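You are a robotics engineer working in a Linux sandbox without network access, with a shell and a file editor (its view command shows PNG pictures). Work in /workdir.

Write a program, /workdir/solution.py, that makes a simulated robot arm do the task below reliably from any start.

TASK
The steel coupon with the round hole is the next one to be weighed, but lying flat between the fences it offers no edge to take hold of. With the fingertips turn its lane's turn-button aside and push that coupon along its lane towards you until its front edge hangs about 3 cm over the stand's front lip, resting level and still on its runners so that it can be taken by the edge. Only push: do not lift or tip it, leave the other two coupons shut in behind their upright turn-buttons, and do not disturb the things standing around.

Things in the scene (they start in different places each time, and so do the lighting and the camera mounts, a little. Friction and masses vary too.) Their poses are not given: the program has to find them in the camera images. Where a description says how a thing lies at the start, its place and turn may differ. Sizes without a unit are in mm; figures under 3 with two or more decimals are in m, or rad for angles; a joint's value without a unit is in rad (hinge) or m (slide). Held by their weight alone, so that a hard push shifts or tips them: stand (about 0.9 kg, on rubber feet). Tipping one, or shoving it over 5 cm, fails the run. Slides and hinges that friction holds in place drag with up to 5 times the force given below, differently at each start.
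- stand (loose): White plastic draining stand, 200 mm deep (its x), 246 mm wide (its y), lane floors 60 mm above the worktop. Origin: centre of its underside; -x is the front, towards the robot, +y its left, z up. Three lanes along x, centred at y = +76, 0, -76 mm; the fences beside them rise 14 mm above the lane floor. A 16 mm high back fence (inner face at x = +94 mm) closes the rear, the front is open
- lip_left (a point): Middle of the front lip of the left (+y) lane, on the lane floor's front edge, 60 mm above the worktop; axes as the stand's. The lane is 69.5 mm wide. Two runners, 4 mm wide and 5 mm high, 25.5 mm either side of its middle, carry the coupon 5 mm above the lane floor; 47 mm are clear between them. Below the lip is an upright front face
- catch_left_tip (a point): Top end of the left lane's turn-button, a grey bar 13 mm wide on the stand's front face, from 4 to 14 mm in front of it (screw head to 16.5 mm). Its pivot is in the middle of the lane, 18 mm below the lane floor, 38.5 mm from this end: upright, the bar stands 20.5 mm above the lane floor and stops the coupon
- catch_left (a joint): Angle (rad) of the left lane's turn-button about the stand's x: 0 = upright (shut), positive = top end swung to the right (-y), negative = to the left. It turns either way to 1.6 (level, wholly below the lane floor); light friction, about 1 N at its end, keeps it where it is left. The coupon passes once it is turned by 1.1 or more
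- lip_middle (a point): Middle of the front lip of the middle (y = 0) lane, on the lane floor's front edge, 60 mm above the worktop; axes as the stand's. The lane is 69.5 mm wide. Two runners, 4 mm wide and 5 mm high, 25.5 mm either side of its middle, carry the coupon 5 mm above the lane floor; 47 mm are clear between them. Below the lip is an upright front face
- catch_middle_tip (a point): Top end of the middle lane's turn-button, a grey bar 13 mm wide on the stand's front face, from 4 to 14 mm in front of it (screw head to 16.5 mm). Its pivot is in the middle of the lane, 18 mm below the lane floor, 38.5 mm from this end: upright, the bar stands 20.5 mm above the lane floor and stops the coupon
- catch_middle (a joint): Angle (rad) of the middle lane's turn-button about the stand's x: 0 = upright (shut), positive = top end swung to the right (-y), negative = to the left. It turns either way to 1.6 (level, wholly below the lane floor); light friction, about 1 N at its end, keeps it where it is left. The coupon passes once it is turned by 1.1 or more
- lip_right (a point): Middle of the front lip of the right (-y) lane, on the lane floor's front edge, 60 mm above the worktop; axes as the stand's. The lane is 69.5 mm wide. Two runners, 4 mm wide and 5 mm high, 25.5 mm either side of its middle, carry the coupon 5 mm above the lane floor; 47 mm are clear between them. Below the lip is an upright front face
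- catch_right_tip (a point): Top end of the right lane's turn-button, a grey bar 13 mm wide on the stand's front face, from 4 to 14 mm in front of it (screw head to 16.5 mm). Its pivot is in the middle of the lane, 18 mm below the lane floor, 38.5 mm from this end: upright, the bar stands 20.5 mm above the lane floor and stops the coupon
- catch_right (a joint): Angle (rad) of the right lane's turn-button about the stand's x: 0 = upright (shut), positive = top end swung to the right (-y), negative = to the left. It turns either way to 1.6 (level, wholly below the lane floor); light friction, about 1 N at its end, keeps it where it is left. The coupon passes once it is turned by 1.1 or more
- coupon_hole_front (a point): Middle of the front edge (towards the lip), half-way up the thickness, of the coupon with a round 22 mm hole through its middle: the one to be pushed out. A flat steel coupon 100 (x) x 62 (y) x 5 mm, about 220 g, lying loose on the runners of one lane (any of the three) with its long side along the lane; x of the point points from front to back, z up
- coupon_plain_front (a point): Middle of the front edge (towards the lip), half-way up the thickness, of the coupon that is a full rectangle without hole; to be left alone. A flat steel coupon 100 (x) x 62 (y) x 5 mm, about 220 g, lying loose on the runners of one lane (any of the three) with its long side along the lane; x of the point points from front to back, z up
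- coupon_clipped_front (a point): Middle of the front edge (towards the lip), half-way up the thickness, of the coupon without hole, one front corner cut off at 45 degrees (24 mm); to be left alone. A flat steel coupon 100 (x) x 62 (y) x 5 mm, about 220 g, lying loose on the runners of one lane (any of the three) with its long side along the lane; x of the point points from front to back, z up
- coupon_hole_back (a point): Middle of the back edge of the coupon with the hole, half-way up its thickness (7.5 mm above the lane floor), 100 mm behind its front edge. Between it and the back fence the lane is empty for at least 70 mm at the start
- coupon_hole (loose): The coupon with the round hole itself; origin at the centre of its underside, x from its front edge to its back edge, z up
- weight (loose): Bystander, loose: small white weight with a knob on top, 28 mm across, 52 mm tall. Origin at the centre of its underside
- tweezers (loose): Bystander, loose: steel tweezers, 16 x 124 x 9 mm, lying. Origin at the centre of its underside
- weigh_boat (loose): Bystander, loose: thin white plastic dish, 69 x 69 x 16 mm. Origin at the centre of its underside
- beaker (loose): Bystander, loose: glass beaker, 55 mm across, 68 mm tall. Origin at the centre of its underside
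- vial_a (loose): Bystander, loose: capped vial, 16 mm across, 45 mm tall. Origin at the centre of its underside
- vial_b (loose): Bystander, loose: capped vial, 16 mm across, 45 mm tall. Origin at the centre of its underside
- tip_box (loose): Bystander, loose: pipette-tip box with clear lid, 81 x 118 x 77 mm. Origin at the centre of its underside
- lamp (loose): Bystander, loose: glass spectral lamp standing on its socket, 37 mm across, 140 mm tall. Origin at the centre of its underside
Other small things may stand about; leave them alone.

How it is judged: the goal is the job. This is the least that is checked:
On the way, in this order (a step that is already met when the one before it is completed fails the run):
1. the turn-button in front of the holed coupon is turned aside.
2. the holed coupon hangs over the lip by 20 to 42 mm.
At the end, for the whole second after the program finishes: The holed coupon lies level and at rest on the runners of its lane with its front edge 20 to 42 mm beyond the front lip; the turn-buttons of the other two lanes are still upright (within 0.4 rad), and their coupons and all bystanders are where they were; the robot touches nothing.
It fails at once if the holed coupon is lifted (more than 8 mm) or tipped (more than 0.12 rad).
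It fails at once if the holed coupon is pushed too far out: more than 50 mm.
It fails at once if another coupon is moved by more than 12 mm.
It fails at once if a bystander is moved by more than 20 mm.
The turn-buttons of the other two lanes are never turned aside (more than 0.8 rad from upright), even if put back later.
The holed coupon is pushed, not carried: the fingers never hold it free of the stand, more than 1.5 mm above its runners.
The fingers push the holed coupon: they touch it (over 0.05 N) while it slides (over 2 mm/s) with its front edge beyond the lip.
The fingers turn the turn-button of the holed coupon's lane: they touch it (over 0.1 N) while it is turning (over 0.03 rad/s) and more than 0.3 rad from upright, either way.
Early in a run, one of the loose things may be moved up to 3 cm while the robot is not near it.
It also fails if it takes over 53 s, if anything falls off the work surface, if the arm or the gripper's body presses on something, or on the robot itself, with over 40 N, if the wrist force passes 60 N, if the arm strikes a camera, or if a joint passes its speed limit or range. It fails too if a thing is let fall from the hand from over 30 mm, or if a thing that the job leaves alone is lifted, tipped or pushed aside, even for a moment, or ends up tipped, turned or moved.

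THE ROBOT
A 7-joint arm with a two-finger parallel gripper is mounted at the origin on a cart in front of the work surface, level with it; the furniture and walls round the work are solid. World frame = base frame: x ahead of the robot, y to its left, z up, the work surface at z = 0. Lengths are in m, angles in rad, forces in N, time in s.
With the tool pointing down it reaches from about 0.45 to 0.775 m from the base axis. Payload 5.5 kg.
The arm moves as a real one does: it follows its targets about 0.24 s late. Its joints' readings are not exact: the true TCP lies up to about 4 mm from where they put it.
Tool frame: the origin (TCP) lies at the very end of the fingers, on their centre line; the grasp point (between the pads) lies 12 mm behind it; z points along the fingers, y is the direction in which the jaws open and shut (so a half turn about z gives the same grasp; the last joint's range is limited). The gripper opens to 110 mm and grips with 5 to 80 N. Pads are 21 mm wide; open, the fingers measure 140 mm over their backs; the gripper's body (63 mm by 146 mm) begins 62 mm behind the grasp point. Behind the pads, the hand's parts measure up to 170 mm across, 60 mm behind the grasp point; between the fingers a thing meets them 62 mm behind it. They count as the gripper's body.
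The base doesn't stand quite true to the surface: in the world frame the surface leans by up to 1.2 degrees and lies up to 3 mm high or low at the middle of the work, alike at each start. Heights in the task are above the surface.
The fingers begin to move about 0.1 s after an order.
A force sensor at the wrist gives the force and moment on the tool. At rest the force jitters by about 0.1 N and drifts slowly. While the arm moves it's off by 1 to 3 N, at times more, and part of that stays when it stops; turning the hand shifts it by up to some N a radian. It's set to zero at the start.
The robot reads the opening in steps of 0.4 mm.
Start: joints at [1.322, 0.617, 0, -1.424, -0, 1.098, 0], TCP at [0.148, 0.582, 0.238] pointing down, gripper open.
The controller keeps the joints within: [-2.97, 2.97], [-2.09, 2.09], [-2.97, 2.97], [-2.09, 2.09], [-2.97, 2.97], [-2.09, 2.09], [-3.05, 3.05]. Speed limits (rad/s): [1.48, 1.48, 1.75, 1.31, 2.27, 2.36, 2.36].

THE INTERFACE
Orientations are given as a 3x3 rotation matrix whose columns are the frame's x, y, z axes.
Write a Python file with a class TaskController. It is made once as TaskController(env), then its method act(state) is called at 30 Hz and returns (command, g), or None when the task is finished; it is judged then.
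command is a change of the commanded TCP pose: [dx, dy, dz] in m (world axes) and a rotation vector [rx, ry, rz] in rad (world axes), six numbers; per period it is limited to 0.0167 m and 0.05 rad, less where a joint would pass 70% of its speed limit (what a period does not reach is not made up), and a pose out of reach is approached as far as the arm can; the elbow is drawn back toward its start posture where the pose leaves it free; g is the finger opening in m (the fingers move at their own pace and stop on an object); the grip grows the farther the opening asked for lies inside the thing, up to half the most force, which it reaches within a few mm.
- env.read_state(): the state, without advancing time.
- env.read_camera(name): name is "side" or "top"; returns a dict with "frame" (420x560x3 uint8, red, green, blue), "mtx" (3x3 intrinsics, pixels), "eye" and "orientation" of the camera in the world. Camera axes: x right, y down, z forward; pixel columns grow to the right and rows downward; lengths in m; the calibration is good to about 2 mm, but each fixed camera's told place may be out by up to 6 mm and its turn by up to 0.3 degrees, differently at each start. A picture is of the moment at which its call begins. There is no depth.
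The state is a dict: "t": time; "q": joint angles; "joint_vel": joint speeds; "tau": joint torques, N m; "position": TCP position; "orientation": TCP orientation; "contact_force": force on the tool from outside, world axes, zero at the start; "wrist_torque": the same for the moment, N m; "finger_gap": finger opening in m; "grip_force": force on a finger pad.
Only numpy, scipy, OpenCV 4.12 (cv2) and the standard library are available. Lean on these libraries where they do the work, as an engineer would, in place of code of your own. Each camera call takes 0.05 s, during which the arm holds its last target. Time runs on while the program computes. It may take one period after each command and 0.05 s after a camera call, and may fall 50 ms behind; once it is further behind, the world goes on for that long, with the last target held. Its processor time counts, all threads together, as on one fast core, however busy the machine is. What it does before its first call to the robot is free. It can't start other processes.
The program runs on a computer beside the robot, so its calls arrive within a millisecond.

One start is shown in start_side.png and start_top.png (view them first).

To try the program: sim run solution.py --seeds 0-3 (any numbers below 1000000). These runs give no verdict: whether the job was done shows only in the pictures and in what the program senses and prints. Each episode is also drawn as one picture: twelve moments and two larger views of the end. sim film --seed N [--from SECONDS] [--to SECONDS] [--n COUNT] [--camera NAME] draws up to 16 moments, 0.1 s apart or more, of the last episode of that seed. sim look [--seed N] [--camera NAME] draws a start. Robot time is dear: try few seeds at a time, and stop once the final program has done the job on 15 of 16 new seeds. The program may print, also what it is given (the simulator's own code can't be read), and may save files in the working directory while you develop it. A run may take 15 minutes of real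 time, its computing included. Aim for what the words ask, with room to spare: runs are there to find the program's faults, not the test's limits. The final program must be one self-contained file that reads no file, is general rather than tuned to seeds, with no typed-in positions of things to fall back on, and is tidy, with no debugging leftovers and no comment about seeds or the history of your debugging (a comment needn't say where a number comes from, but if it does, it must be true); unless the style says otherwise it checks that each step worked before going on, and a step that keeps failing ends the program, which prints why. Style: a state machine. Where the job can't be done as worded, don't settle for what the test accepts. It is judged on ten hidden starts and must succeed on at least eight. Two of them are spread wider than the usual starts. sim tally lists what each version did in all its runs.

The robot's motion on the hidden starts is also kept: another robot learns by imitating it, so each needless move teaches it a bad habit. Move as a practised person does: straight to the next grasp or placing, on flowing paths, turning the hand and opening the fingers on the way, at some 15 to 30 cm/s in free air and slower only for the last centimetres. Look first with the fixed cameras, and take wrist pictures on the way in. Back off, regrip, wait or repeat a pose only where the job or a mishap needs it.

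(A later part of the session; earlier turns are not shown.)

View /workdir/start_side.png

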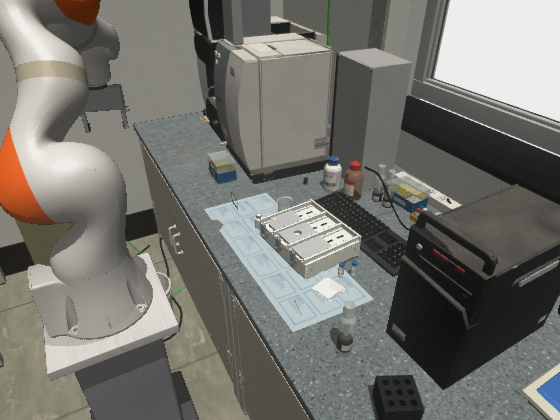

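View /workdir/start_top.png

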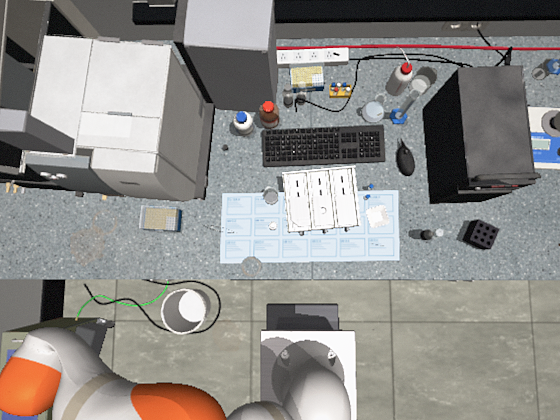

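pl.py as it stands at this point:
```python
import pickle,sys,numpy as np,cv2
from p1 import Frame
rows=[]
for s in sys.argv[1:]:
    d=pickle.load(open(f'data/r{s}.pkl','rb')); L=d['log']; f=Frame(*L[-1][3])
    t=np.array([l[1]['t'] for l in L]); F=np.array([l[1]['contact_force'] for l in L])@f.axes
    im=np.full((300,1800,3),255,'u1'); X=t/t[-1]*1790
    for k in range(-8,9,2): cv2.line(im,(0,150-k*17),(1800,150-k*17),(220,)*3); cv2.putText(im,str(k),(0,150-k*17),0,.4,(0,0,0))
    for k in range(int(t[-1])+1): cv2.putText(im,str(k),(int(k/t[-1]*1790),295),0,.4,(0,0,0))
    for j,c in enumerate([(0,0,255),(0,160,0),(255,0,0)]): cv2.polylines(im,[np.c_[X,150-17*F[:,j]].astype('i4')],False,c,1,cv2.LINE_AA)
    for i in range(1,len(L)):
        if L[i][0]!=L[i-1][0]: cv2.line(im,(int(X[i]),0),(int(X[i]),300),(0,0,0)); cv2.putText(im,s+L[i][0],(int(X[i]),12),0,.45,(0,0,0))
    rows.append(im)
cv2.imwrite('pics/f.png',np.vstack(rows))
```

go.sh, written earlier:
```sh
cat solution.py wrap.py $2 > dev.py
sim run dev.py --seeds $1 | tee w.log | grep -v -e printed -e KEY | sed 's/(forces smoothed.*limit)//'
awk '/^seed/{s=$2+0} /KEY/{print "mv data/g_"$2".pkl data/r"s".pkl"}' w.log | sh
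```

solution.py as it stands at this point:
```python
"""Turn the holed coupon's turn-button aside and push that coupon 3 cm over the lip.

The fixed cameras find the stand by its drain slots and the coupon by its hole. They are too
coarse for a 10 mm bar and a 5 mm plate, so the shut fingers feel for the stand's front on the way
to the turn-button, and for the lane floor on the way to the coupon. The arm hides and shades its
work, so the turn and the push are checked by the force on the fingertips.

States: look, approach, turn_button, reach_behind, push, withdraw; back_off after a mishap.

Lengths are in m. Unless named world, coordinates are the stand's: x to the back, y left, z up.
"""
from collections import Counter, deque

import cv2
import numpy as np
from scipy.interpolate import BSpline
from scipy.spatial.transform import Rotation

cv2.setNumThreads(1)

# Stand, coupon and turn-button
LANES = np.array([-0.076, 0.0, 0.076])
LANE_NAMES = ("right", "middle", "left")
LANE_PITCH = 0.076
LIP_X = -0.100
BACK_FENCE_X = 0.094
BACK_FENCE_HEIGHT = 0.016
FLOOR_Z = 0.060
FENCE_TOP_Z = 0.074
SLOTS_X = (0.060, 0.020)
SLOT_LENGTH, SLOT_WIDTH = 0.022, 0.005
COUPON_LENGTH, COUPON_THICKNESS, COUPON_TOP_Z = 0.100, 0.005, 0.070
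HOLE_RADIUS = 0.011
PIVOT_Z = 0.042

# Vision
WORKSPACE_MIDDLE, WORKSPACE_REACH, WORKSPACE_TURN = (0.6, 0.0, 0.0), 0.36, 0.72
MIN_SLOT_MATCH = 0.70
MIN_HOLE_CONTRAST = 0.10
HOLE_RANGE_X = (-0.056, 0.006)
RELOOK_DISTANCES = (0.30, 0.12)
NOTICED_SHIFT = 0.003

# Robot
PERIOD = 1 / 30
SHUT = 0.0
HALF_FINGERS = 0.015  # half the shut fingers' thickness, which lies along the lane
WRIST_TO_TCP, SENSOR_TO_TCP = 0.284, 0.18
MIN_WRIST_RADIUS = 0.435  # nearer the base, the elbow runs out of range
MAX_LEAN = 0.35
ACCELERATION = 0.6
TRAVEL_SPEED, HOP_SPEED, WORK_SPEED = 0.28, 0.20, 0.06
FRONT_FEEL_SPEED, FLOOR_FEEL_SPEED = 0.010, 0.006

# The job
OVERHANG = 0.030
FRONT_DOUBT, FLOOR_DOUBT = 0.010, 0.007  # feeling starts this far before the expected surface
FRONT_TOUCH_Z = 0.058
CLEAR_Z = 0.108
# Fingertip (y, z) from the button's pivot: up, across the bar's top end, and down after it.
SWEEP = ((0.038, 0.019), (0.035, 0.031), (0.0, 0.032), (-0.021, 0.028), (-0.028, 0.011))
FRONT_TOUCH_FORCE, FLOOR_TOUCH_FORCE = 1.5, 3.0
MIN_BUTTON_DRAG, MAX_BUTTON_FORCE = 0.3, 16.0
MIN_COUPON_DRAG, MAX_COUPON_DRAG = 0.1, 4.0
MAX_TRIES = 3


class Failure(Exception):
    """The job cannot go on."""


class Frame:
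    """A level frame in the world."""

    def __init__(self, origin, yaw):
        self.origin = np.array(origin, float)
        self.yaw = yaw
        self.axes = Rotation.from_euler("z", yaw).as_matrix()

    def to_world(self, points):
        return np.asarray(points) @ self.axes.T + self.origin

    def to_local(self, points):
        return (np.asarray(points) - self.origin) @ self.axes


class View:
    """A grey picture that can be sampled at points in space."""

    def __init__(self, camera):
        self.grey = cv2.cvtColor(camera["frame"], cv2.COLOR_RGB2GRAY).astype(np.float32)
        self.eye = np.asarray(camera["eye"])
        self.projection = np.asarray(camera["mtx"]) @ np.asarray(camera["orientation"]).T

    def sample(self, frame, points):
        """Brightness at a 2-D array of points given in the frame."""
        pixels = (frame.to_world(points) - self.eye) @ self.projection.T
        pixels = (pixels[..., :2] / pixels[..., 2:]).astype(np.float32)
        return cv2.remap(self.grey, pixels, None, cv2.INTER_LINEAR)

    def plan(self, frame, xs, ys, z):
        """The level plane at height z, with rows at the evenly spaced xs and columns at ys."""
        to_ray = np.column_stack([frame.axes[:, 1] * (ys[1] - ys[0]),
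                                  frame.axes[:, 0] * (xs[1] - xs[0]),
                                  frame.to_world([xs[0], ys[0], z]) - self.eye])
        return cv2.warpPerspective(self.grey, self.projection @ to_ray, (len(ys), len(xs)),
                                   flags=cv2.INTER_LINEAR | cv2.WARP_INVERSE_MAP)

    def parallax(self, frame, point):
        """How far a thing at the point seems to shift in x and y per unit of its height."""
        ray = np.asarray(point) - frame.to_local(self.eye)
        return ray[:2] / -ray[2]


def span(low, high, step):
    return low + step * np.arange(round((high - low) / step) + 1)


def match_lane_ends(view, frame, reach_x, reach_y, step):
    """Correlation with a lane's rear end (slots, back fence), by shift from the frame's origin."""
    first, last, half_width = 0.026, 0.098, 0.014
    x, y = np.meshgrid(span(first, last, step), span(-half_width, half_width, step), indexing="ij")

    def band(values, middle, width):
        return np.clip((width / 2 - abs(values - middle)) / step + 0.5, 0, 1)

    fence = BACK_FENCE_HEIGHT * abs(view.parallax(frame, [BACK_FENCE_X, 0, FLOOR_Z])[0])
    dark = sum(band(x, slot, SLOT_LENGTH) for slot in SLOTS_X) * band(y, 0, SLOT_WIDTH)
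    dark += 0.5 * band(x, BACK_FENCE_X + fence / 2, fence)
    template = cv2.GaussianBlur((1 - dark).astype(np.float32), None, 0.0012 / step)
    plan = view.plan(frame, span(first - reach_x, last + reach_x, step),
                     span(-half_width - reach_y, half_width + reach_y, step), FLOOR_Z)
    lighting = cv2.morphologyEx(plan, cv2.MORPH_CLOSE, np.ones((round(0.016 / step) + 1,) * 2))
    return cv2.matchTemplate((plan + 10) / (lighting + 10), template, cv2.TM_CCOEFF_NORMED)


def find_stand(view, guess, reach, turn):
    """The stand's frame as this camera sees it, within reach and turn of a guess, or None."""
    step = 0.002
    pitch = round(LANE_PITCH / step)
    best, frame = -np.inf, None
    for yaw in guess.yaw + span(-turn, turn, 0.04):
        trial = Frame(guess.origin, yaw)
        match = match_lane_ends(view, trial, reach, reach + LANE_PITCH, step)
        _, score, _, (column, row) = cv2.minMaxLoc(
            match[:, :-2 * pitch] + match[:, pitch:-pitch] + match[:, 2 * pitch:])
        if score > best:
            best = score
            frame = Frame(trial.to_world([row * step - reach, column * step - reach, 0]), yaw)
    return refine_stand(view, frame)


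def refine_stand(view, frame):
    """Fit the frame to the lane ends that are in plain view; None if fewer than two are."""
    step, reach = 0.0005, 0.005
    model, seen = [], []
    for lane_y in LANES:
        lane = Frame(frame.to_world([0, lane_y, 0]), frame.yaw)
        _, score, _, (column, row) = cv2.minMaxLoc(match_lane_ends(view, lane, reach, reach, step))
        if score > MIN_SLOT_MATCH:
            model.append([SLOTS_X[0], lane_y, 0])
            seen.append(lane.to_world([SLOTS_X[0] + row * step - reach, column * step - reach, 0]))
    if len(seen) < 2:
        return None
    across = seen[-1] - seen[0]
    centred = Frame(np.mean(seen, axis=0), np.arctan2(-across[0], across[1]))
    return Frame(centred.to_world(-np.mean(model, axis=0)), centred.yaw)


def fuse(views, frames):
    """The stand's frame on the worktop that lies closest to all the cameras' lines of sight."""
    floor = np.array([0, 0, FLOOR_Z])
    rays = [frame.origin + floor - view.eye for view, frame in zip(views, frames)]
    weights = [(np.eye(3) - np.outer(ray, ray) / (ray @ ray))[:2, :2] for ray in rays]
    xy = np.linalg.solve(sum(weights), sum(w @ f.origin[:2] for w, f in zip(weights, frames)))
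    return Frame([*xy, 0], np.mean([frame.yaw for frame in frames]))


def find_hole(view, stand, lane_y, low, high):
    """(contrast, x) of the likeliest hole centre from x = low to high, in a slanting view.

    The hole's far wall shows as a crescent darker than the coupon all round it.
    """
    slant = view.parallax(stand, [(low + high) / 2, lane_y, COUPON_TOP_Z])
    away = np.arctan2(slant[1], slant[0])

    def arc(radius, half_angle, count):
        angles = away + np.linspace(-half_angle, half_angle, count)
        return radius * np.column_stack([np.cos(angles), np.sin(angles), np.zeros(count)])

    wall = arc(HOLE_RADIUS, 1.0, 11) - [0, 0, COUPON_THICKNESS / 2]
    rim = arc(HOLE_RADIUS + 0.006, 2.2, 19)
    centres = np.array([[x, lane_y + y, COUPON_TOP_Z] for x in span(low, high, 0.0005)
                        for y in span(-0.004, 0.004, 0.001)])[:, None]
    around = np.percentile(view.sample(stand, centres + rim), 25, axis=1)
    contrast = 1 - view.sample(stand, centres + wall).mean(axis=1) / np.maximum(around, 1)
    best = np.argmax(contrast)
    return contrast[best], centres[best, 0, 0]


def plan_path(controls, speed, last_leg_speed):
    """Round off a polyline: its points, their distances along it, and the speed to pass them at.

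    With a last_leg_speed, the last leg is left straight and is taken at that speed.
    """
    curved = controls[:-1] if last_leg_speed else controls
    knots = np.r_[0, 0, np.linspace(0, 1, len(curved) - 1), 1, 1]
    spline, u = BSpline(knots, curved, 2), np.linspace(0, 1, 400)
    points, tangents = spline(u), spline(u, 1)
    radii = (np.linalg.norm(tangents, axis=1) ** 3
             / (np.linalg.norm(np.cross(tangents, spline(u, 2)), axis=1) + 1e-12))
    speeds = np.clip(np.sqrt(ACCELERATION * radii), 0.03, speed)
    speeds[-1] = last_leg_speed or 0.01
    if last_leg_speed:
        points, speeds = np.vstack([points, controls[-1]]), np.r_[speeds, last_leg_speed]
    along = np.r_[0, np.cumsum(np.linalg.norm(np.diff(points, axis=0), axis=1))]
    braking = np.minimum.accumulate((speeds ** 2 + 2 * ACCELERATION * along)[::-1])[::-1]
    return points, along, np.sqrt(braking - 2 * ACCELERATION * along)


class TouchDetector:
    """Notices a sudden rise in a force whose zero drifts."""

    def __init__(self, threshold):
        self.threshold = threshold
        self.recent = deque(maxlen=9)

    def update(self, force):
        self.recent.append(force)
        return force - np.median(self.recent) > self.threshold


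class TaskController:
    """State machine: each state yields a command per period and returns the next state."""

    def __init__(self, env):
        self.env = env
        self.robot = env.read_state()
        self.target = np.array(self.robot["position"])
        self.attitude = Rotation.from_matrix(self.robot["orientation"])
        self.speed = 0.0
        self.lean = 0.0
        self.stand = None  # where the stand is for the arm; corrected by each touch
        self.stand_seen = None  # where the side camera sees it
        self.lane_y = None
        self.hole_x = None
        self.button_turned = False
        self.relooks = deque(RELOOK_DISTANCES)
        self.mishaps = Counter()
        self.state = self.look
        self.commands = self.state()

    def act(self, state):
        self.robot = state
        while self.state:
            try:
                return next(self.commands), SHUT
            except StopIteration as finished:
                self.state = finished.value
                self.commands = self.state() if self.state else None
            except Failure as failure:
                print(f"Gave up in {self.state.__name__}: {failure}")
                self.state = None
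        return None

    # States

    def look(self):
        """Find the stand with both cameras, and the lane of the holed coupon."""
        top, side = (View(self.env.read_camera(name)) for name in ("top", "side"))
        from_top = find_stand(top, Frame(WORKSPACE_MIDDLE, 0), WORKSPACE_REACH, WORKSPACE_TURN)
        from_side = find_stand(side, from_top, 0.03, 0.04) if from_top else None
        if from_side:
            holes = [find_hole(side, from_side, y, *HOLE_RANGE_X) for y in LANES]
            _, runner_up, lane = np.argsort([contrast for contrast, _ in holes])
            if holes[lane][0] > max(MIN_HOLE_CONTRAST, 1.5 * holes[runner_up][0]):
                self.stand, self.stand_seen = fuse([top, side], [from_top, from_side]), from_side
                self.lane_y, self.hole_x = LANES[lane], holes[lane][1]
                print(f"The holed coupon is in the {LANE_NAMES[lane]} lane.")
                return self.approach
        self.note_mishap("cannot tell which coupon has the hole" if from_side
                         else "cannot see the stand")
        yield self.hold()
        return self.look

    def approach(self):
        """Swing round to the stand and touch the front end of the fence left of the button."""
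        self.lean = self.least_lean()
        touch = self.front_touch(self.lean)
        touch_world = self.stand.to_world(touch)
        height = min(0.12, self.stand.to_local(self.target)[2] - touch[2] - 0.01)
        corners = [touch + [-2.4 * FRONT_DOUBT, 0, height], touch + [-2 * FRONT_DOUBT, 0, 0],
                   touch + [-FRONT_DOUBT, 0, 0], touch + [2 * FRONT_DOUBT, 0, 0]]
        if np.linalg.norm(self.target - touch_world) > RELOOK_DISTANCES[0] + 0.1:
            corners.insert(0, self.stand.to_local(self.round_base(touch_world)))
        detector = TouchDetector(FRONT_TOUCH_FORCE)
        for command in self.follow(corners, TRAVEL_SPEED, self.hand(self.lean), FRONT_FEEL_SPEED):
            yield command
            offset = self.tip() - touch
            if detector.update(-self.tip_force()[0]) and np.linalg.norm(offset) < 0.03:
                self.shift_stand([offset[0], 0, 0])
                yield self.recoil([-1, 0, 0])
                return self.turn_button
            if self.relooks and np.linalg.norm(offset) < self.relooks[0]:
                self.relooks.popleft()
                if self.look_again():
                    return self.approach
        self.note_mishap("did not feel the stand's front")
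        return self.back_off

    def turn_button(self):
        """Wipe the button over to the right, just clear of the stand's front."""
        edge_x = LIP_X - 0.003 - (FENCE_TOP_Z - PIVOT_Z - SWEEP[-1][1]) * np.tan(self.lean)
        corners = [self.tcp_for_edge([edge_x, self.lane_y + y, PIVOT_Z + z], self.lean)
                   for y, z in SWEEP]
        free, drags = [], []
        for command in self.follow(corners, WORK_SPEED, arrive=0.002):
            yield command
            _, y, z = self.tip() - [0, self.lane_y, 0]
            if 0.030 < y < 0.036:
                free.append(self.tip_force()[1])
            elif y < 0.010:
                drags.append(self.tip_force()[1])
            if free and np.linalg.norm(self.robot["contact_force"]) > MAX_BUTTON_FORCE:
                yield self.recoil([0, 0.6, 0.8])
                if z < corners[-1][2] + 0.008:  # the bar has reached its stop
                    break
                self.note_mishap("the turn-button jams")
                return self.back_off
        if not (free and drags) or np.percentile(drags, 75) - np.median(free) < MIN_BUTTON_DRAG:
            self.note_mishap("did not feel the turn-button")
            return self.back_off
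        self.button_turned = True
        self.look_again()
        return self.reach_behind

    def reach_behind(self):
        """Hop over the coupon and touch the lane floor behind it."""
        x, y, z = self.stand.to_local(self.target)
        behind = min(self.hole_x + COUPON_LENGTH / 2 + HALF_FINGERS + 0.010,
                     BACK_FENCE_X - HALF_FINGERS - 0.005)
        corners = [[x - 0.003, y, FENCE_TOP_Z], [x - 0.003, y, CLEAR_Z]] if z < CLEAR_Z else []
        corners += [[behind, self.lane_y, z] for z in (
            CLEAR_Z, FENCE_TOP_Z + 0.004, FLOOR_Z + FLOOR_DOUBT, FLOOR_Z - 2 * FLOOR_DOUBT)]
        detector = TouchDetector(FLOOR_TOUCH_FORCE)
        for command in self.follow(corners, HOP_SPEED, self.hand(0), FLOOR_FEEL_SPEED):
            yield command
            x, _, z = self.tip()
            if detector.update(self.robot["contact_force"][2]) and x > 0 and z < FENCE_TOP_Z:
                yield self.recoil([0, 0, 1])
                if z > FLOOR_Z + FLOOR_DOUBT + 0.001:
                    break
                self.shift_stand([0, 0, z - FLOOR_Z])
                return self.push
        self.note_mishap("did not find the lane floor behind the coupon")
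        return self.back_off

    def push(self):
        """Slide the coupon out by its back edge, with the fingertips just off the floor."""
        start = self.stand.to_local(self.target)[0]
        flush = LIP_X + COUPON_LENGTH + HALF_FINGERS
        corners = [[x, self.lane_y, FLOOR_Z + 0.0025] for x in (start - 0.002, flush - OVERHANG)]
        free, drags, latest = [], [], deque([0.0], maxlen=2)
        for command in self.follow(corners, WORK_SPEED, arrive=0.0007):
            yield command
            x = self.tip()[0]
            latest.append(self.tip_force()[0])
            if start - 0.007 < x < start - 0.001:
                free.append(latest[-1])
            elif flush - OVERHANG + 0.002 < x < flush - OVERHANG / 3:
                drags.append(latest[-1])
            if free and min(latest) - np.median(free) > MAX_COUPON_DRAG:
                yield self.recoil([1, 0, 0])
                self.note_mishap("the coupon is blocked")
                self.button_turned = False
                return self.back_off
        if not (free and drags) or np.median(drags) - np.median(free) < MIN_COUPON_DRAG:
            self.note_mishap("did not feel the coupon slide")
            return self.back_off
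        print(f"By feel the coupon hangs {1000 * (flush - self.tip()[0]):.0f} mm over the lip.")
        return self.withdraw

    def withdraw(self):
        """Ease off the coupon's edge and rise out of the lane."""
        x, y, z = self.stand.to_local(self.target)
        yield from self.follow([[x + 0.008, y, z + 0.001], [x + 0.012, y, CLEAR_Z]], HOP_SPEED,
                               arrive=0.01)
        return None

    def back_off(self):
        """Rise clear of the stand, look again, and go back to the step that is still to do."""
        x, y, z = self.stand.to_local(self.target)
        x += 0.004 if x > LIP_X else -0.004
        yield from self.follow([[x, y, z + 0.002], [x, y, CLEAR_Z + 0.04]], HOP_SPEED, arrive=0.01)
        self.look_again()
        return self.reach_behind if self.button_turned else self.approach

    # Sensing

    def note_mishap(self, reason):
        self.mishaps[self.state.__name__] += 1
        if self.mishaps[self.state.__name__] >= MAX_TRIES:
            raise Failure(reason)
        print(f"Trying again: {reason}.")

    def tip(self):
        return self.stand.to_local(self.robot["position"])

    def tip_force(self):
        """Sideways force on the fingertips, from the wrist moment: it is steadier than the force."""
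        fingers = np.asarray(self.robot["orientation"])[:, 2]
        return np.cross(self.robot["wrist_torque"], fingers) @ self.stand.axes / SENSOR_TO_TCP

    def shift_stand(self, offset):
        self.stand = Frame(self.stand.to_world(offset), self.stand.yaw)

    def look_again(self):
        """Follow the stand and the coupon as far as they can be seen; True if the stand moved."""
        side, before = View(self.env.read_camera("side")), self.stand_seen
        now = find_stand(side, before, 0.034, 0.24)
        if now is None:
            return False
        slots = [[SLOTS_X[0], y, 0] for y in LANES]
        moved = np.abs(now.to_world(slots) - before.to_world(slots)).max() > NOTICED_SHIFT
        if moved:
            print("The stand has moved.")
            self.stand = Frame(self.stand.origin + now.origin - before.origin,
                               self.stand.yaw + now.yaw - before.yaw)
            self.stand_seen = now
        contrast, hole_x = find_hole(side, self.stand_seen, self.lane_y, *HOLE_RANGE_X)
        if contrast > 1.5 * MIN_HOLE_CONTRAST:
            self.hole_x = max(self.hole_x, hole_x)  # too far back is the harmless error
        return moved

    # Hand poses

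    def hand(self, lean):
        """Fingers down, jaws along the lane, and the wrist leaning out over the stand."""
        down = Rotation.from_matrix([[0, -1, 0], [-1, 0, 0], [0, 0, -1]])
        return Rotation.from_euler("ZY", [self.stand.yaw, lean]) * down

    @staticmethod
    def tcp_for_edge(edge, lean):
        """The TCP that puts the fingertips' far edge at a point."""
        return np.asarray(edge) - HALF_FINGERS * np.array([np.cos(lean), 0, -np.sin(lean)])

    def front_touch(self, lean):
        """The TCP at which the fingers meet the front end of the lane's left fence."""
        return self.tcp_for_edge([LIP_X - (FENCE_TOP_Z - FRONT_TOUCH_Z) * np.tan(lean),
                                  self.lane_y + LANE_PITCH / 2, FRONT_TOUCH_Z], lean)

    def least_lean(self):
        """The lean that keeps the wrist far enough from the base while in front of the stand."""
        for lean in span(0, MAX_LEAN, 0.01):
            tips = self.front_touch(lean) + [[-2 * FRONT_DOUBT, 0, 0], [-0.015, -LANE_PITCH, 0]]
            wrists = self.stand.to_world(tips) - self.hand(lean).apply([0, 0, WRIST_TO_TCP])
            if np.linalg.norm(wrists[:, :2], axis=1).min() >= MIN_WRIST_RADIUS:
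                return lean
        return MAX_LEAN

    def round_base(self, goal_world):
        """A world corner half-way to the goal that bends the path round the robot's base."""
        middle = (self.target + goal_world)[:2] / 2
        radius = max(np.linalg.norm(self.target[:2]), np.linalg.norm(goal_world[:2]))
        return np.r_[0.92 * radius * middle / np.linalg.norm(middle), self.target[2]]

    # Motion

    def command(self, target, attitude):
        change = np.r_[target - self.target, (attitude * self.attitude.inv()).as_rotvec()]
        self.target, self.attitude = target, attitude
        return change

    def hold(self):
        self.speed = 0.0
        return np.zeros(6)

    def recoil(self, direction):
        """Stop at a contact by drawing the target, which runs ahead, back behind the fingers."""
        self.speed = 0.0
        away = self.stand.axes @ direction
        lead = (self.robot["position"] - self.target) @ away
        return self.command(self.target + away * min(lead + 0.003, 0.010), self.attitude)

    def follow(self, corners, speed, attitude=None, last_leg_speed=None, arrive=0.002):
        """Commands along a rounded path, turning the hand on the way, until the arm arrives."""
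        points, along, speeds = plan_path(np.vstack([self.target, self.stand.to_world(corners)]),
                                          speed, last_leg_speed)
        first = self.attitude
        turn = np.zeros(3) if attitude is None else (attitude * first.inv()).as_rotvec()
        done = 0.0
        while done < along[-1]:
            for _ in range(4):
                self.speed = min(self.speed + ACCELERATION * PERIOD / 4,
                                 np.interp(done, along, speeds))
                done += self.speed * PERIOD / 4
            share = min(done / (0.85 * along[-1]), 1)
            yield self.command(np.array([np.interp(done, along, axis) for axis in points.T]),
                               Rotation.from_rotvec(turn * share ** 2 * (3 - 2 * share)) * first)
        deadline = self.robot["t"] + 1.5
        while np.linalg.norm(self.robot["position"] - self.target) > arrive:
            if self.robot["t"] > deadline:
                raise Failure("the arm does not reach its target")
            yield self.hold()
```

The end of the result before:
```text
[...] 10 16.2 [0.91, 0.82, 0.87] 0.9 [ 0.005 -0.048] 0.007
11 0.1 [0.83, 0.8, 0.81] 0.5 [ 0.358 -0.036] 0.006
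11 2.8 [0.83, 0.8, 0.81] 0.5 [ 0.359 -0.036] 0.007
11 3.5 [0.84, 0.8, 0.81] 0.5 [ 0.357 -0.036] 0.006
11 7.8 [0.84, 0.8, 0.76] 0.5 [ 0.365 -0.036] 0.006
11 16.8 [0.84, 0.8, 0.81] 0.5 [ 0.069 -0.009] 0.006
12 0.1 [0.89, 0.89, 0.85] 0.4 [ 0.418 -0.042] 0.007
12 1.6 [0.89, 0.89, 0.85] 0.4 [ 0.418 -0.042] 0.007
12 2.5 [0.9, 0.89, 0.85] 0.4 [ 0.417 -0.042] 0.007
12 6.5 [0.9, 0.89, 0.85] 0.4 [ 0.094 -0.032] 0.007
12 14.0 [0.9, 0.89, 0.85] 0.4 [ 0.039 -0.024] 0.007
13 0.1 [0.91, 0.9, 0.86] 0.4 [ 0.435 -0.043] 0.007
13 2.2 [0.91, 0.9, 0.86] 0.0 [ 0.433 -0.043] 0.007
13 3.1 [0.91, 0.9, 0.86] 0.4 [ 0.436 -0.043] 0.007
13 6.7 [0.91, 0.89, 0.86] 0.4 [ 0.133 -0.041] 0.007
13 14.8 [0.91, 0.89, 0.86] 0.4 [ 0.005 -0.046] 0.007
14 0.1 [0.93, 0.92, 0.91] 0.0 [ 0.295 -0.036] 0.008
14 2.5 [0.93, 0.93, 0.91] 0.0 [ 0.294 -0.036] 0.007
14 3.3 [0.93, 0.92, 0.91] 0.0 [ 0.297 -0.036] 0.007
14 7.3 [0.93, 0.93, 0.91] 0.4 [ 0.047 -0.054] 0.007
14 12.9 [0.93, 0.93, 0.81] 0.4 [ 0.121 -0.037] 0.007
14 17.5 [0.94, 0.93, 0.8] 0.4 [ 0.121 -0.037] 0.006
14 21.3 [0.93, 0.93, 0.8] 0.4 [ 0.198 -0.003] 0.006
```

```bash
cd /workdir; python3 - <<'E'
import re
s=open('solution.py').read()
def R(a,b):
    global s
    assert s.count(a)==1,a
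    s=s.replace(a,b)
R("RELOOK_DISTANCES = (0.30, 0.12)","RELOOK_DISTANCES = (0.17, 0.05)")
R("> RELOOK_DISTANCES[0] + 0.1:","> LONG_WAY:")
R("MAX_LEAN = 0.35\n","MAX_LEAN = 0.35\nLONG_WAY = 0.3  # a longer move is bent round the base\n")
R("0.010, 0.007  #","0.010, 0.006  #")
R("z > FLOOR_Z + FLOOR_DOUBT + 0.001","z > COUPON_TOP_Z - 0.002")
R("""                if self.look_again():
                    return self.approach
""","""                if self.look_again():
                    clear = self.stand.to_local(self.target)[2] > CLEAR_Z
                    return self.approach if clear else self.back_off
""")
R("        self.button_turned = False\n        self.relooks","        self.button_turned = False\n        self.drag_zero = 0.0  # what the fingertips feel along the lane when they touch nothing\n        self.relooks")
R("""        detector = TouchDetector(FLOOR_TOUCH_FORCE)
""","""        detector, free = TouchDetector(FLOOR_TOUCH_FORCE), deque(maxlen=15)
""")
R("""            x, _, z = self.tip()
""","""            x, _, z = self.tip()
            free.append(self.tip_force()[0])
""")
R("""                return self.push
""","""                self.drag_zero = np.median(free)
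                return self.push
""")
a=s.index("        free, drags, latest"); b=s.index("                yield self.recoil([1, 0, 0])")
s=s[:a]+'''        drags, latest = [], deque([0.0], maxlen=2)
        for command in self.follow(corners, WORK_SPEED, arrive=0.0007):
            yield command
            x = self.tip()[0]
            latest.append(self.tip_force()[0] - self.drag_zero)
            if x < flush:
                drags.append(latest[-1])
            if x < start - 0.001 and min(latest) > MAX_COUPON_DRAG:
'''+s[b:]
R("not (free and drags) or np.median(drags) - np.median(free) < MIN_COUPON_DRAG","np.median(drags) < MIN_COUPON_DRAG")
R("""                self.note_mishap("the coupon is blocked")
                self.button_turned = False
""","""                self.button_turned = False
                self.note_mishap("the coupon is blocked")
""")
s=re.sub(r'self\.note_mishap\((".*")\)\n +return self\.back_off',r'return self.retry(\1, self.back_off)',s)
R("""        self.note_mishap("cannot tell which coupon has the hole" if from_side
                         else "cannot see the stand")
        yield self.hold()
        return self.look
""","""        yield self.hold()
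        return self.retry("cannot tell which coupon has the hole" if from_side
                          else "cannot see the stand", self.look)
""")
a=s.index("    def note_mishap"); b=s.index("    def tip(self)")
s=s[:a]+s[b:]
R("""    # Sensing
""",'''    def retry(self, reason, state):
        """The state to recover by, or withdraw once the present step has failed too often."""
        step = self.state.__name__
        self.mishaps[step] += 1
        if self.mishaps[step] >= MAX_TRIES:
            print(f"Gave up in {step}: {reason}.")
            return self.withdraw if self.stand else None
        print(f"Trying again: {reason}.")
        return state

    # Sensing
''')
a=s.index("    def withdraw"); b=s.index("        self.look_again()\n        return self.reach_behind if")
s=s[:a]+'''    def withdraw(self):
        """Leave the work untouched and finish."""
        yield from self.rise(CLEAR_Z)
        return None

    def back_off(self):
        """Rise clear of the stand, look again, and go back to the step that is still to do."""
        yield from self.rise(CLEAR_Z + 0.04)
'''+s[b:]
R("""    def follow(self""",'''    def rise(self, height):
        """Ease away from the coupon's back edge, or from the stand's front, and go up."""
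        x, y, z = self.stand.to_local(self.target)
        x += 0.008 if x > LIP_X else -0.008
        yield from self.follow([[x, y, z + 0.001], [x, y, height]], HOP_SPEED, arrive=0.01)

    def follow(self''')
R('{failure}")','{failure}.")')
R('"""Sideways force on the fingertips, from the wrist moment: it is steadier than the force."""','"""Sideways force on the fingertips, from the wrist moment, the steadier reading."""')
open('solution.py','w').write(s)
E
cat away.py > fault.py; cat >> fault.py <<'E'

class TaskController(TaskController):
    # injected faults: stale first look (stand 'moved' 3 cm and turned) and a first sweep that stops short
    def look(s):
        r=yield from super().look()
        a=s.stand.origin[0]*1e4; d=.03*np.array([np.cos(a),np.sin(a),0]); print('fake',d.round(3))
        s.stand=Frame(s.stand.origin+d,s.stand.yaw+.1); s.stand_seen=Frame(s.stand_seen.origin+d,s.stand_seen.yaw+.1)
        return r
    def turn_button(s):
        global SWEEP
        full=SWEEP
        if not s.mishaps: SWEEP=full[:3]+((-.012,.027),)
        r=yield from super().turn_button()
        SWEEP=full
        return r
E
sh go.sh 14-16 fault.py | grep -v drawn; python3 an.py 14 15 16; python3 pl.py 14 15 16
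```

View /workdir/pics/f.png

```text
seed 14: ran (26.06 s, 0.21 s of it while the program computed)
  peaks : {'wrist_N': 15.46, 'joint_speed': 0.42}
    The holed coupon is in the left lane.
    fake [0.017 0.025 0.   ]
    The stand has moved.
    Trying again: the coupon is blocked.
    The stand has moved.
    By feel the coupon hangs 30 mm over the lip.
seed 15: ran (24.78 s, 0.2 s of it while the program computed)
  peaks : {'wrist_N': 16.53, 'joint_speed': 0.6}
    The holed coupon is in the middle lane.
    fake [-0.028  0.012  0.   ]
    The stand has moved.
    Trying again: the coupon is blocked.
    The stand has moved.
    By feel the coupon hangs 30 mm over the lip.
seed 16: ran (25.12 s, 0.2 s of it while the program computed)
  peaks : {'wrist_N': 14.05, 'joint_speed': 0.51}
    The holed coupon is in the left lane.
    fake [-0.023  0.02   0.   ]
    The stand has moved.
    Trying again: the coupon is blocked.
    The stand has moved.
    By feel the coupon hangs 30 mm over the lip.
3 run
14 dxz [-20.   0.] bar y 2 F 3.3 rub 1.3 hopz 69 edge 8.9 drag 0.19 q4 -2.03 over 30.5 (0.29) stand [-6.3 -0.5] 0.027
15 dxz [17.7  1.3] bar y -3 F 6.4 rub 1.1 hopz 68 edge 8.6 drag 0.34 q4 -2.01 over 33.5 (0.40) stand [-8.2 -4.7] 0.01
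16 dxz [18.1  0.9] bar y 13 F 2.4 rub 0.6 hopz 68 edge 9.2 drag 0.54 q4 -2.02 over 32.0 (0.45) stand [-6.1 -0.3] 0.027
```

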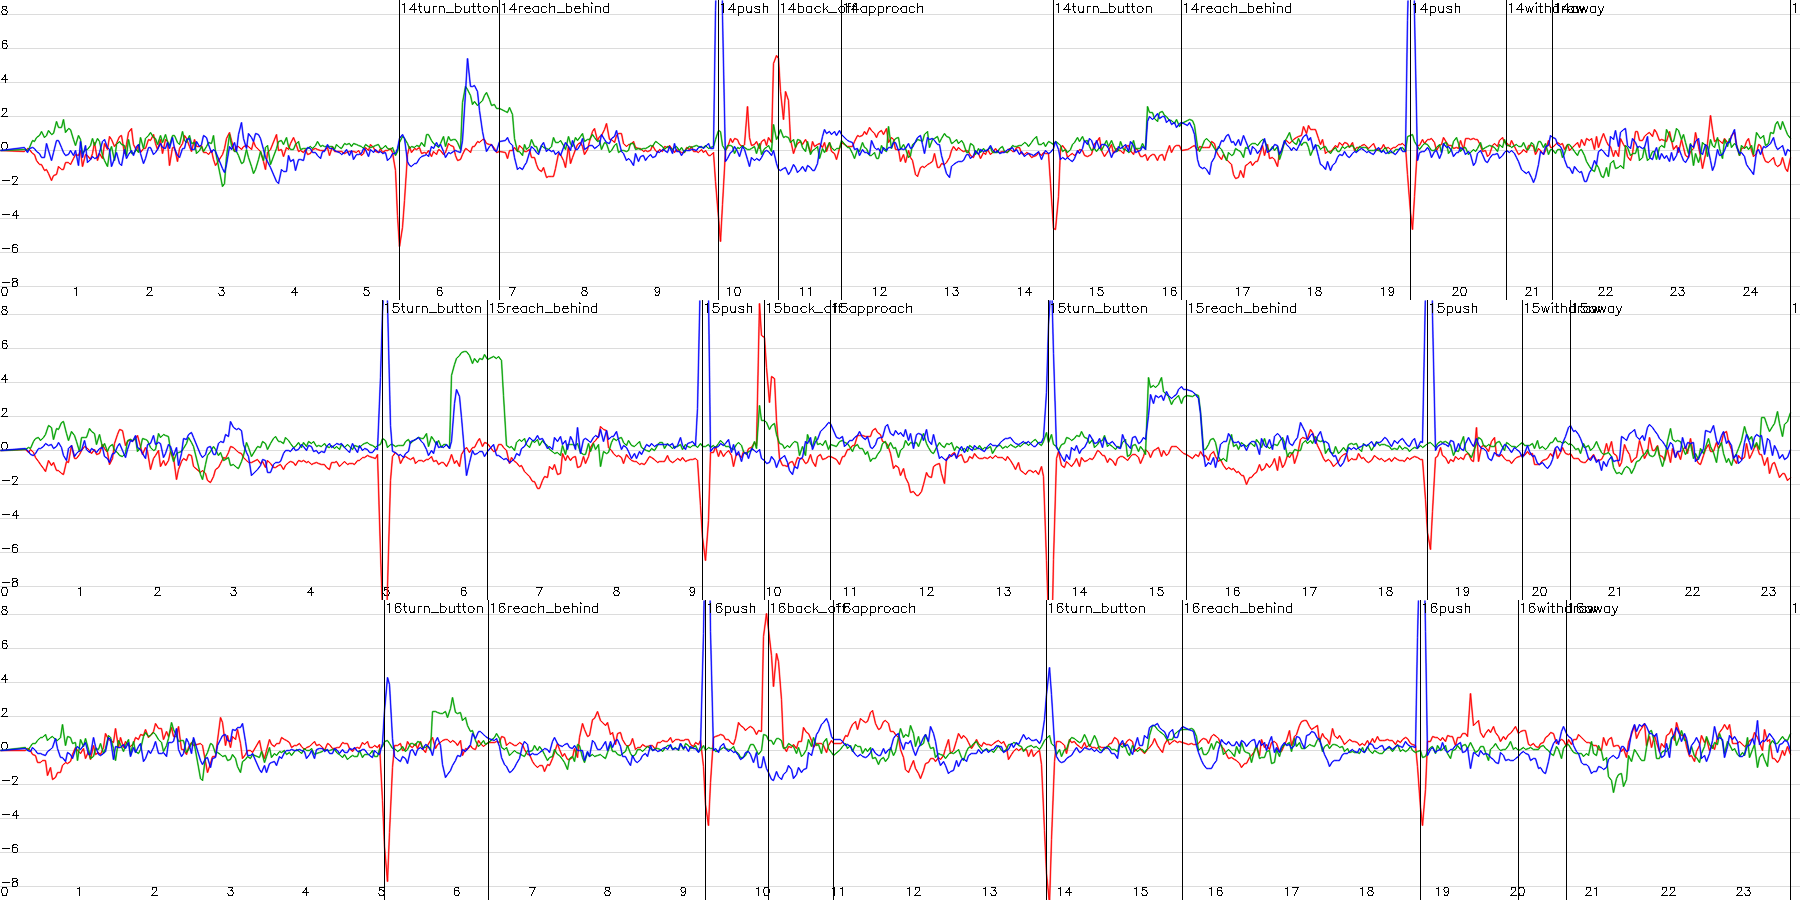

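```bash
cd /workdir; sed -i 's/^SWEEP = .*/SWEEP = ((0.038, 0.019), (0.035, 0.033), (0.008, 0.033), (-0.015, 0.027), (-0.026, 0.011))/; s/MAX_COUPON_DRAG = 0.1, 4.0/MAX_COUPON_DRAG = 0.1, 2.8/' solution.py
sh go.sh 14-21 away.py | grep -v -e drawn -e "holed coupon"; python3 an.py 14 15 16 17 18 19 20 21; python3 pl.py 15 18 19 20
```

View /workdir/pics/v.png

```bash
cd /workdir; sed -n '1,65p;200,420p' solution.py; awk 'length>100' solution.py
```

```text
seed 14: ran (17.07 s, 0.19 s of it while the program computed)
  peaks : {'wrist_N': 15.41, 'joint_speed': 0.36}
    By feel the coupon hangs 29 mm over the lip.
seed 15: ran (15.92 s, 0.17 s of it while the program computed)
  peaks : {'wrist_N': 13.65, 'joint_speed': 0.5}
    By feel the coupon hangs 29 mm over the lip.
seed 16: ran (16.22 s, 0.2 s of it while the program computed)
  peaks : {'wrist_N': 16.41, 'joint_speed': 0.46}
    By feel the coupon hangs 29 mm over the lip.
seed 17: ran (17.98 s, 0.2 s of it while the program computed)
  peaks : {'wrist_N': 14.13, 'joint_speed': 0.46}
    By feel the coupon hangs 29 mm over the lip.
seed 18: ran (16.27 s, 0.22 s of it while the program computed)
  peaks : {'wrist_N': 12.95, 'joint_speed': 0.51}
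    By feel the coupon hangs 29 mm over the lip.
seed 19: ran (15.99 s, 0.21 s of it while the program computed)
  peaks : {'wrist_N': 14.67, 'joint_speed': 0.36}
    By feel the coupon hangs 29 mm over the lip.
seed 20: ran (2.37 s, 0.57 s of it while the program computed)
  peaks : {'wrist_N': 0.04, 'joint_speed': 0.0}
    Trying again: cannot tell which coupon has the hole.
    Trying again: cannot tell which coupon has the hole.
    Gave up in look: cannot tell which coupon has the hole.
seed 21: ran (16.99 s, 0.17 s of it while the program computed)
  peaks : {'wrist_N': 14.19, 'joint_speed': 0.52}
    By feel the coupon hangs 29 mm over the lip.
8 run
14 dxz [3.5 0. ] bar y -5 F 3.2 rub 0.9 hopz 96 edge 1.9 drag 0.13 q4 -2.02 over 31.0 (0.29) stand [0. 0.] 0.0
15 dxz [2.7 1.3] bar y -7 F 6.3 rub 1.6 hopz 94 edge 0.9 drag 0.22 q4 -1.99 over 31.0 (0.43) stand [0. 0.] 0.0
16 dxz [2.7 0.8] bar y 8 F 2.2 rub 0.6 hopz 94 edge 1.9 drag 0.22 q4 -2.02 over 30.5 (0.45) stand [0. 0.] 0.0
17 dxz [ 8.1 -0.4] bar y 1 F 4.6 rub 1.0 hopz 96 edge -1.6 drag 0.08 q4 -2.03 over 29.5 (0.35) stand [0. 0.] 0.0
18 dxz [2.4 0.9] bar y -7 F 2.8 rub 1.3 hopz 94 edge 0.2 drag 0.17 q4 -1.97 over 32.0 (0.40) stand [ 0. -0.] -0.0
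19 dxz [-1.4  0.4] bar y -3 F 3.7 rub 3.5 hopz 96 edge 1.4 drag 0.10 q4 -2.02 over 32.0 (0.34) stand [0.3 0. ] -0.0
Traceback (most recent call last):
  File "/workdir/an.py", line 5, in <module>
    d=pickle.load(open(f'data/r{s}.pkl','rb')); L=d['log']; f0=Frame(*L[0][3]); f=Frame(*L[-1][3]); ly=d['lane']
                                                               ~~~~~^^^^^^^^^^
TypeError: solution.Frame() argument after * must be an iterable, not NoneType
Traceback (most recent call last):
  File "/workdir/pl.py", line 5, in <module>
    d=pickle.load(open(f'data/r{s}.pkl','rb')); L=d['log']; f=Frame(*L[-1][3])
                                                              ~~~~~^^^^^^^^^^^
TypeError: p1.Frame() argument after * must be an iterable, not NoneType
```

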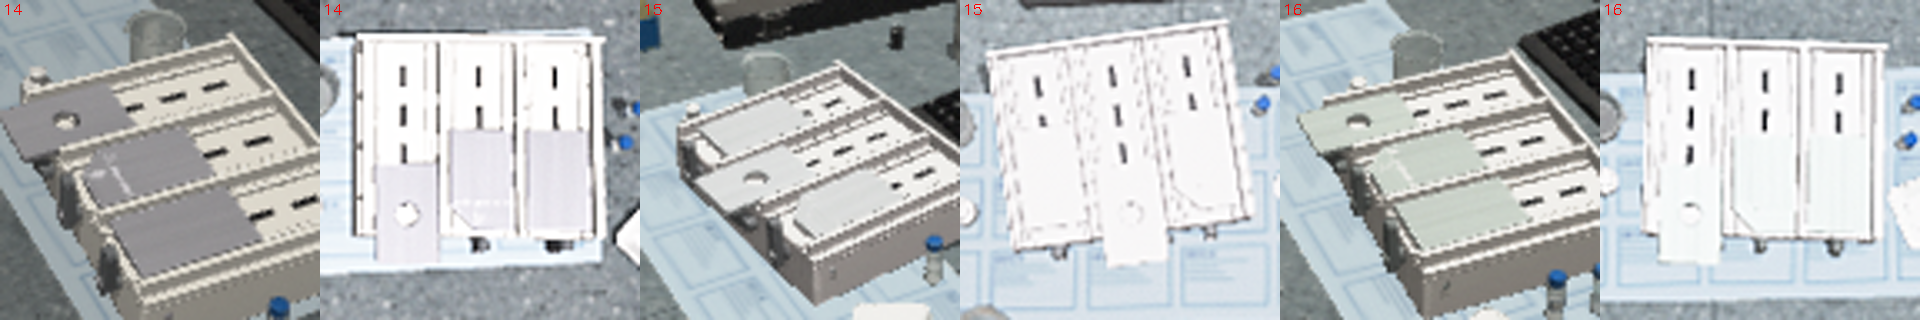

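```text
"""Turn the holed coupon's turn-button aside and push that coupon 3 cm over the lip.

The fixed cameras find the stand by its drain slots and the coupon by its hole. They are too
coarse for a 10 mm bar and a 5 mm plate, so the shut fingers feel for the stand's front on the way
to the turn-button, and for the lane floor on the way to the coupon. The arm hides and shades its
work, so the turn and the push are checked by the force on the fingertips.

States: look, approach, turn_button, reach_behind, push, withdraw; back_off after a mishap.

Lengths are in m. Unless named world, coordinates are the stand's: x to the back, y left, z up.
"""
from collections import Counter, deque

import cv2
import numpy as np
from scipy.interpolate import BSpline
from scipy.spatial.transform import Rotation

cv2.setNumThreads(1)

# Stand, coupon and turn-button
LANES = np.array([-0.076, 0.0, 0.076])
LANE_NAMES = ("right", "middle", "left")
LANE_PITCH = 0.076
LIP_X = -0.100
BACK_FENCE_X = 0.094
BACK_FENCE_HEIGHT = 0.016
FLOOR_Z = 0.060
FENCE_TOP_Z = 0.074
SLOTS_X = (0.060, 0.020)
SLOT_LENGTH, SLOT_WIDTH = 0.022, 0.005
COUPON_LENGTH, COUPON_THICKNESS, COUPON_TOP_Z = 0.100, 0.005, 0.070
HOLE_RADIUS = 0.011
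PIVOT_Z = 0.042

# Vision
WORKSPACE_MIDDLE, WORKSPACE_REACH, WORKSPACE_TURN = (0.6, 0.0, 0.0), 0.36, 0.72
MIN_SLOT_MATCH = 0.70
MIN_HOLE_CONTRAST = 0.10
HOLE_RANGE_X = (-0.056, 0.006)
RELOOK_DISTANCES = (0.17, 0.05)
NOTICED_SHIFT = 0.003

# Robot
PERIOD = 1 / 30
SHUT = 0.0
HALF_FINGERS = 0.015  # half the shut fingers' thickness, which lies along the lane
WRIST_TO_TCP, SENSOR_TO_TCP = 0.284, 0.18
MIN_WRIST_RADIUS = 0.435  # nearer the base, the elbow runs out of range
MAX_LEAN = 0.35
LONG_WAY = 0.3  # a longer move is bent round the base
ACCELERATION = 0.6
TRAVEL_SPEED, HOP_SPEED, WORK_SPEED = 0.28, 0.20, 0.06
FRONT_FEEL_SPEED, FLOOR_FEEL_SPEED = 0.010, 0.006

# The job
OVERHANG = 0.030
FRONT_DOUBT, FLOOR_DOUBT = 0.010, 0.006  # feeling starts this far before the expected surface
FRONT_TOUCH_Z = 0.058
CLEAR_Z = 0.108
# Fingertip (y, z) from the button's pivot: up, across the bar's top end, and down after it.
SWEEP = ((0.038, 0.019), (0.035, 0.033), (0.008, 0.033), (-0.015, 0.027), (-0.026, 0.011))
FRONT_TOUCH_FORCE, FLOOR_TOUCH_FORCE = 1.5, 3.0
MIN_BUTTON_DRAG, MAX_BUTTON_FORCE = 0.3, 16.0
MIN_COUPON_DRAG, MAX_COUPON_DRAG = 0.1, 2.8


def plan_path(controls, speed, last_leg_speed):
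    """Round off a polyline: its points, their distances along it, and the speed to pass them at.

    With a last_leg_speed, the last leg is left straight and is taken at that speed.
    """
    curved = controls[:-1] if last_leg_speed else controls
    knots = np.r_[0, 0, np.linspace(0, 1, len(curved) - 1), 1, 1]
    spline, u = BSpline(knots, curved, 2), np.linspace(0, 1, 400)
    points, tangents = spline(u), spline(u, 1)
    radii = (np.linalg.norm(tangents, axis=1) ** 3
             / (np.linalg.norm(np.cross(tangents, spline(u, 2)), axis=1) + 1e-12))
    speeds = np.clip(np.sqrt(ACCELERATION * radii), 0.03, speed)
    speeds[-1] = last_leg_speed or 0.01
    if last_leg_speed:
        points, speeds = np.vstack([points, controls[-1]]), np.r_[speeds, last_leg_speed]
    along = np.r_[0, np.cumsum(np.linalg.norm(np.diff(points, axis=0), axis=1))]
    braking = np.minimum.accumulate((speeds ** 2 + 2 * ACCELERATION * along)[::-1])[::-1]
    return points, along, np.sqrt(braking - 2 * ACCELERATION * along)


class TouchDetector:
    """Notices a sudden rise in a force whose zero drifts."""

    def __init__(self, threshold):
        self.threshold = threshold
        self.recent = deque(maxlen=9)

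    def update(self, force):
        self.recent.append(force)
        return force - np.median(self.recent) > self.threshold


class TaskController:
    """State machine: each state yields a command per period and returns the next state."""

    def __init__(self, env):
        self.env = env
        self.robot = env.read_state()
        self.target = np.array(self.robot["position"])
        self.attitude = Rotation.from_matrix(self.robot["orientation"])
        self.speed = 0.0
        self.lean = 0.0
        self.stand = None  # where the stand is for the arm; corrected by each touch
        self.stand_seen = None  # where the side camera sees it
        self.lane_y = None
        self.hole_x = None
        self.button_turned = False
        self.drag_zero = 0.0  # what the fingertips feel along the lane when they touch nothing
        self.relooks = deque(RELOOK_DISTANCES)
        self.mishaps = Counter()
        self.state = self.look
        self.commands = self.state()

    def act(self, state):
        self.robot = state
        while self.state:
            try:
                return next(self.commands), SHUT
            except StopIteration as finished:
                self.state = finished.value
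                self.commands = self.state() if self.state else None
            except Failure as failure:
                print(f"Gave up in {self.state.__name__}: {failure}.")
                self.state = None
        return None

    # States

    def look(self):
        """Find the stand with both cameras, and the lane of the holed coupon."""
        top, side = (View(self.env.read_camera(name)) for name in ("top", "side"))
        from_top = find_stand(top, Frame(WORKSPACE_MIDDLE, 0), WORKSPACE_REACH, WORKSPACE_TURN)
        from_side = find_stand(side, from_top, 0.03, 0.04) if from_top else None
        if from_side:
            holes = [find_hole(side, from_side, y, *HOLE_RANGE_X) for y in LANES]
            _, runner_up, lane = np.argsort([contrast for contrast, _ in holes])
            if holes[lane][0] > max(MIN_HOLE_CONTRAST, 1.5 * holes[runner_up][0]):
                self.stand, self.stand_seen = fuse([top, side], [from_top, from_side]), from_side
                self.lane_y, self.hole_x = LANES[lane], holes[lane][1]
                print(f"The holed coupon is in the {LANE_NAMES[lane]} lane.")
                return self.approach
        yield self.hold()
        return self.retry("cannot tell which coupon has the hole" if from_side
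                          else "cannot see the stand", self.look)

    def approach(self):
        """Swing round to the stand and touch the front end of the fence left of the button."""
        self.lean = self.least_lean()
        touch = self.front_touch(self.lean)
        touch_world = self.stand.to_world(touch)
        height = min(0.12, self.stand.to_local(self.target)[2] - touch[2] - 0.01)
        corners = [touch + [-2.4 * FRONT_DOUBT, 0, height], touch + [-2 * FRONT_DOUBT, 0, 0],
                   touch + [-FRONT_DOUBT, 0, 0], touch + [2 * FRONT_DOUBT, 0, 0]]
        if np.linalg.norm(self.target - touch_world) > LONG_WAY:
            corners.insert(0, self.stand.to_local(self.round_base(touch_world)))
        detector = TouchDetector(FRONT_TOUCH_FORCE)
        for command in self.follow(corners, TRAVEL_SPEED, self.hand(self.lean), FRONT_FEEL_SPEED):
            yield command
            offset = self.tip() - touch
            if detector.update(-self.tip_force()[0]) and np.linalg.norm(offset) < 0.03:
                self.shift_stand([offset[0], 0, 0])
                yield self.recoil([-1, 0, 0])
                return self.turn_button
            if self.relooks and np.linalg.norm(offset) < self.relooks[0]:
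                self.relooks.popleft()
                if self.look_again():
                    clear = self.stand.to_local(self.target)[2] > CLEAR_Z
                    return self.approach if clear else self.back_off
        return self.retry("did not feel the stand's front", self.back_off)

    def turn_button(self):
        """Wipe the button over to the right, just clear of the stand's front."""
        edge_x = LIP_X - 0.003 - (FENCE_TOP_Z - PIVOT_Z - SWEEP[-1][1]) * np.tan(self.lean)
        corners = [self.tcp_for_edge([edge_x, self.lane_y + y, PIVOT_Z + z], self.lean)
                   for y, z in SWEEP]
        free, drags = [], []
        for command in self.follow(corners, WORK_SPEED, arrive=0.002):
            yield command
            _, y, z = self.tip() - [0, self.lane_y, 0]
            if 0.030 < y < 0.036:
                free.append(self.tip_force()[1])
            elif y < 0.010:
                drags.append(self.tip_force()[1])
            if free and np.linalg.norm(self.robot["contact_force"]) > MAX_BUTTON_FORCE:
                yield self.recoil([0, 0.6, 0.8])
                if z < corners[-1][2] + 0.008:  # the bar has reached its stop
                    break
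                return self.retry("the turn-button jams", self.back_off)
        if not (free and drags) or np.percentile(drags, 75) - np.median(free) < MIN_BUTTON_DRAG:
            return self.retry("did not feel the turn-button", self.back_off)
        self.button_turned = True
        self.look_again()
        return self.reach_behind

    def reach_behind(self):
        """Hop over the coupon and touch the lane floor behind it."""
        x, y, z = self.stand.to_local(self.target)
        behind = min(self.hole_x + COUPON_LENGTH / 2 + HALF_FINGERS + 0.010,
                     BACK_FENCE_X - HALF_FINGERS - 0.005)
        corners = [[x - 0.003, y, FENCE_TOP_Z], [x - 0.003, y, CLEAR_Z]] if z < CLEAR_Z else []
        corners += [[behind, self.lane_y, z] for z in (
            CLEAR_Z, FENCE_TOP_Z + 0.004, FLOOR_Z + FLOOR_DOUBT, FLOOR_Z - 2 * FLOOR_DOUBT)]
        detector, free = TouchDetector(FLOOR_TOUCH_FORCE), deque(maxlen=15)
        for command in self.follow(corners, HOP_SPEED, self.hand(0), FLOOR_FEEL_SPEED):
            yield command
            x, _, z = self.tip()
            free.append(self.tip_force()[0])
            if detector.update(self.robot["contact_force"][2]) and x > 0 and z < FENCE_TOP_Z:
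                yield self.recoil([0, 0, 1])
                if z > COUPON_TOP_Z - 0.002:
                    break
                self.shift_stand([0, 0, z - FLOOR_Z])
                self.drag_zero = np.median(free)
                return self.push
        return self.retry("did not find the lane floor behind the coupon", self.back_off)

    def push(self):
        """Slide the coupon out by its back edge, with the fingertips just off the floor."""
        start = self.stand.to_local(self.target)[0]
        flush = LIP_X + COUPON_LENGTH + HALF_FINGERS
        corners = [[x, self.lane_y, FLOOR_Z + 0.0025] for x in (start - 0.002, flush - OVERHANG)]
        drags, latest = [], deque([0.0], maxlen=2)
        for command in self.follow(corners, WORK_SPEED, arrive=0.0007):
            yield command
            x = self.tip()[0]
            latest.append(self.tip_force()[0] - self.drag_zero)
            if x < flush:
                drags.append(latest[-1])
            if x < start - 0.001 and min(latest) > MAX_COUPON_DRAG:
                yield self.recoil([1, 0, 0])
                self.button_turned = False
                return self.retry("the coupon is blocked", self.back_off)
        if np.median(drags) < MIN_COUPON_DRAG:
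            return self.retry("did not feel the coupon slide", self.back_off)
        print(f"By feel the coupon hangs {1000 * (flush - self.tip()[0]):.0f} mm over the lip.")
        return self.withdraw

    def withdraw(self):
        """Leave the work untouched and finish."""
        yield from self.rise(CLEAR_Z)
        return None

    def back_off(self):
        """Rise clear of the stand, look again, and go back to the step that is still to do."""
        yield from self.rise(CLEAR_Z + 0.04)
        self.look_again()
        return self.reach_behind if self.button_turned else self.approach

    def retry(self, reason, state):
        """The state to recover by, or withdraw once the present step has failed too often."""
        step = self.state.__name__
        self.mishaps[step] += 1
        if self.mishaps[step] >= MAX_TRIES:
            print(f"Gave up in {step}: {reason}.")
            return self.withdraw if self.stand else None
        print(f"Trying again: {reason}.")
        return state

    # Sensing

    def tip(self):
        return self.stand.to_local(self.robot["position"])

    def tip_force(self):
        """Sideways force on the fingertips, from the wrist moment, the steadier reading."""
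        fingers = np.asarray(self.robot["orientation"])[:, 2]
        return np.cross(self.robot["wrist_torque"], fingers) @ self.stand.axes / SENSOR_TO_TCP

    def shift_stand(self, offset):
        self.stand = Frame(self.stand.to_world(offset), self.stand.yaw)

    def look_again(self):
        """Follow the stand and the coupon as far as they can be seen; True if the stand moved."""
        side, before = View(self.env.read_camera("side")), self.stand_seen
        now = find_stand(side, before, 0.034, 0.24)
        if now is None:
            return False
        slots = [[SLOTS_X[0], y, 0] for y in LANES]
        moved = np.abs(now.to_world(slots) - before.to_world(slots)).max() > NOTICED_SHIFT
```

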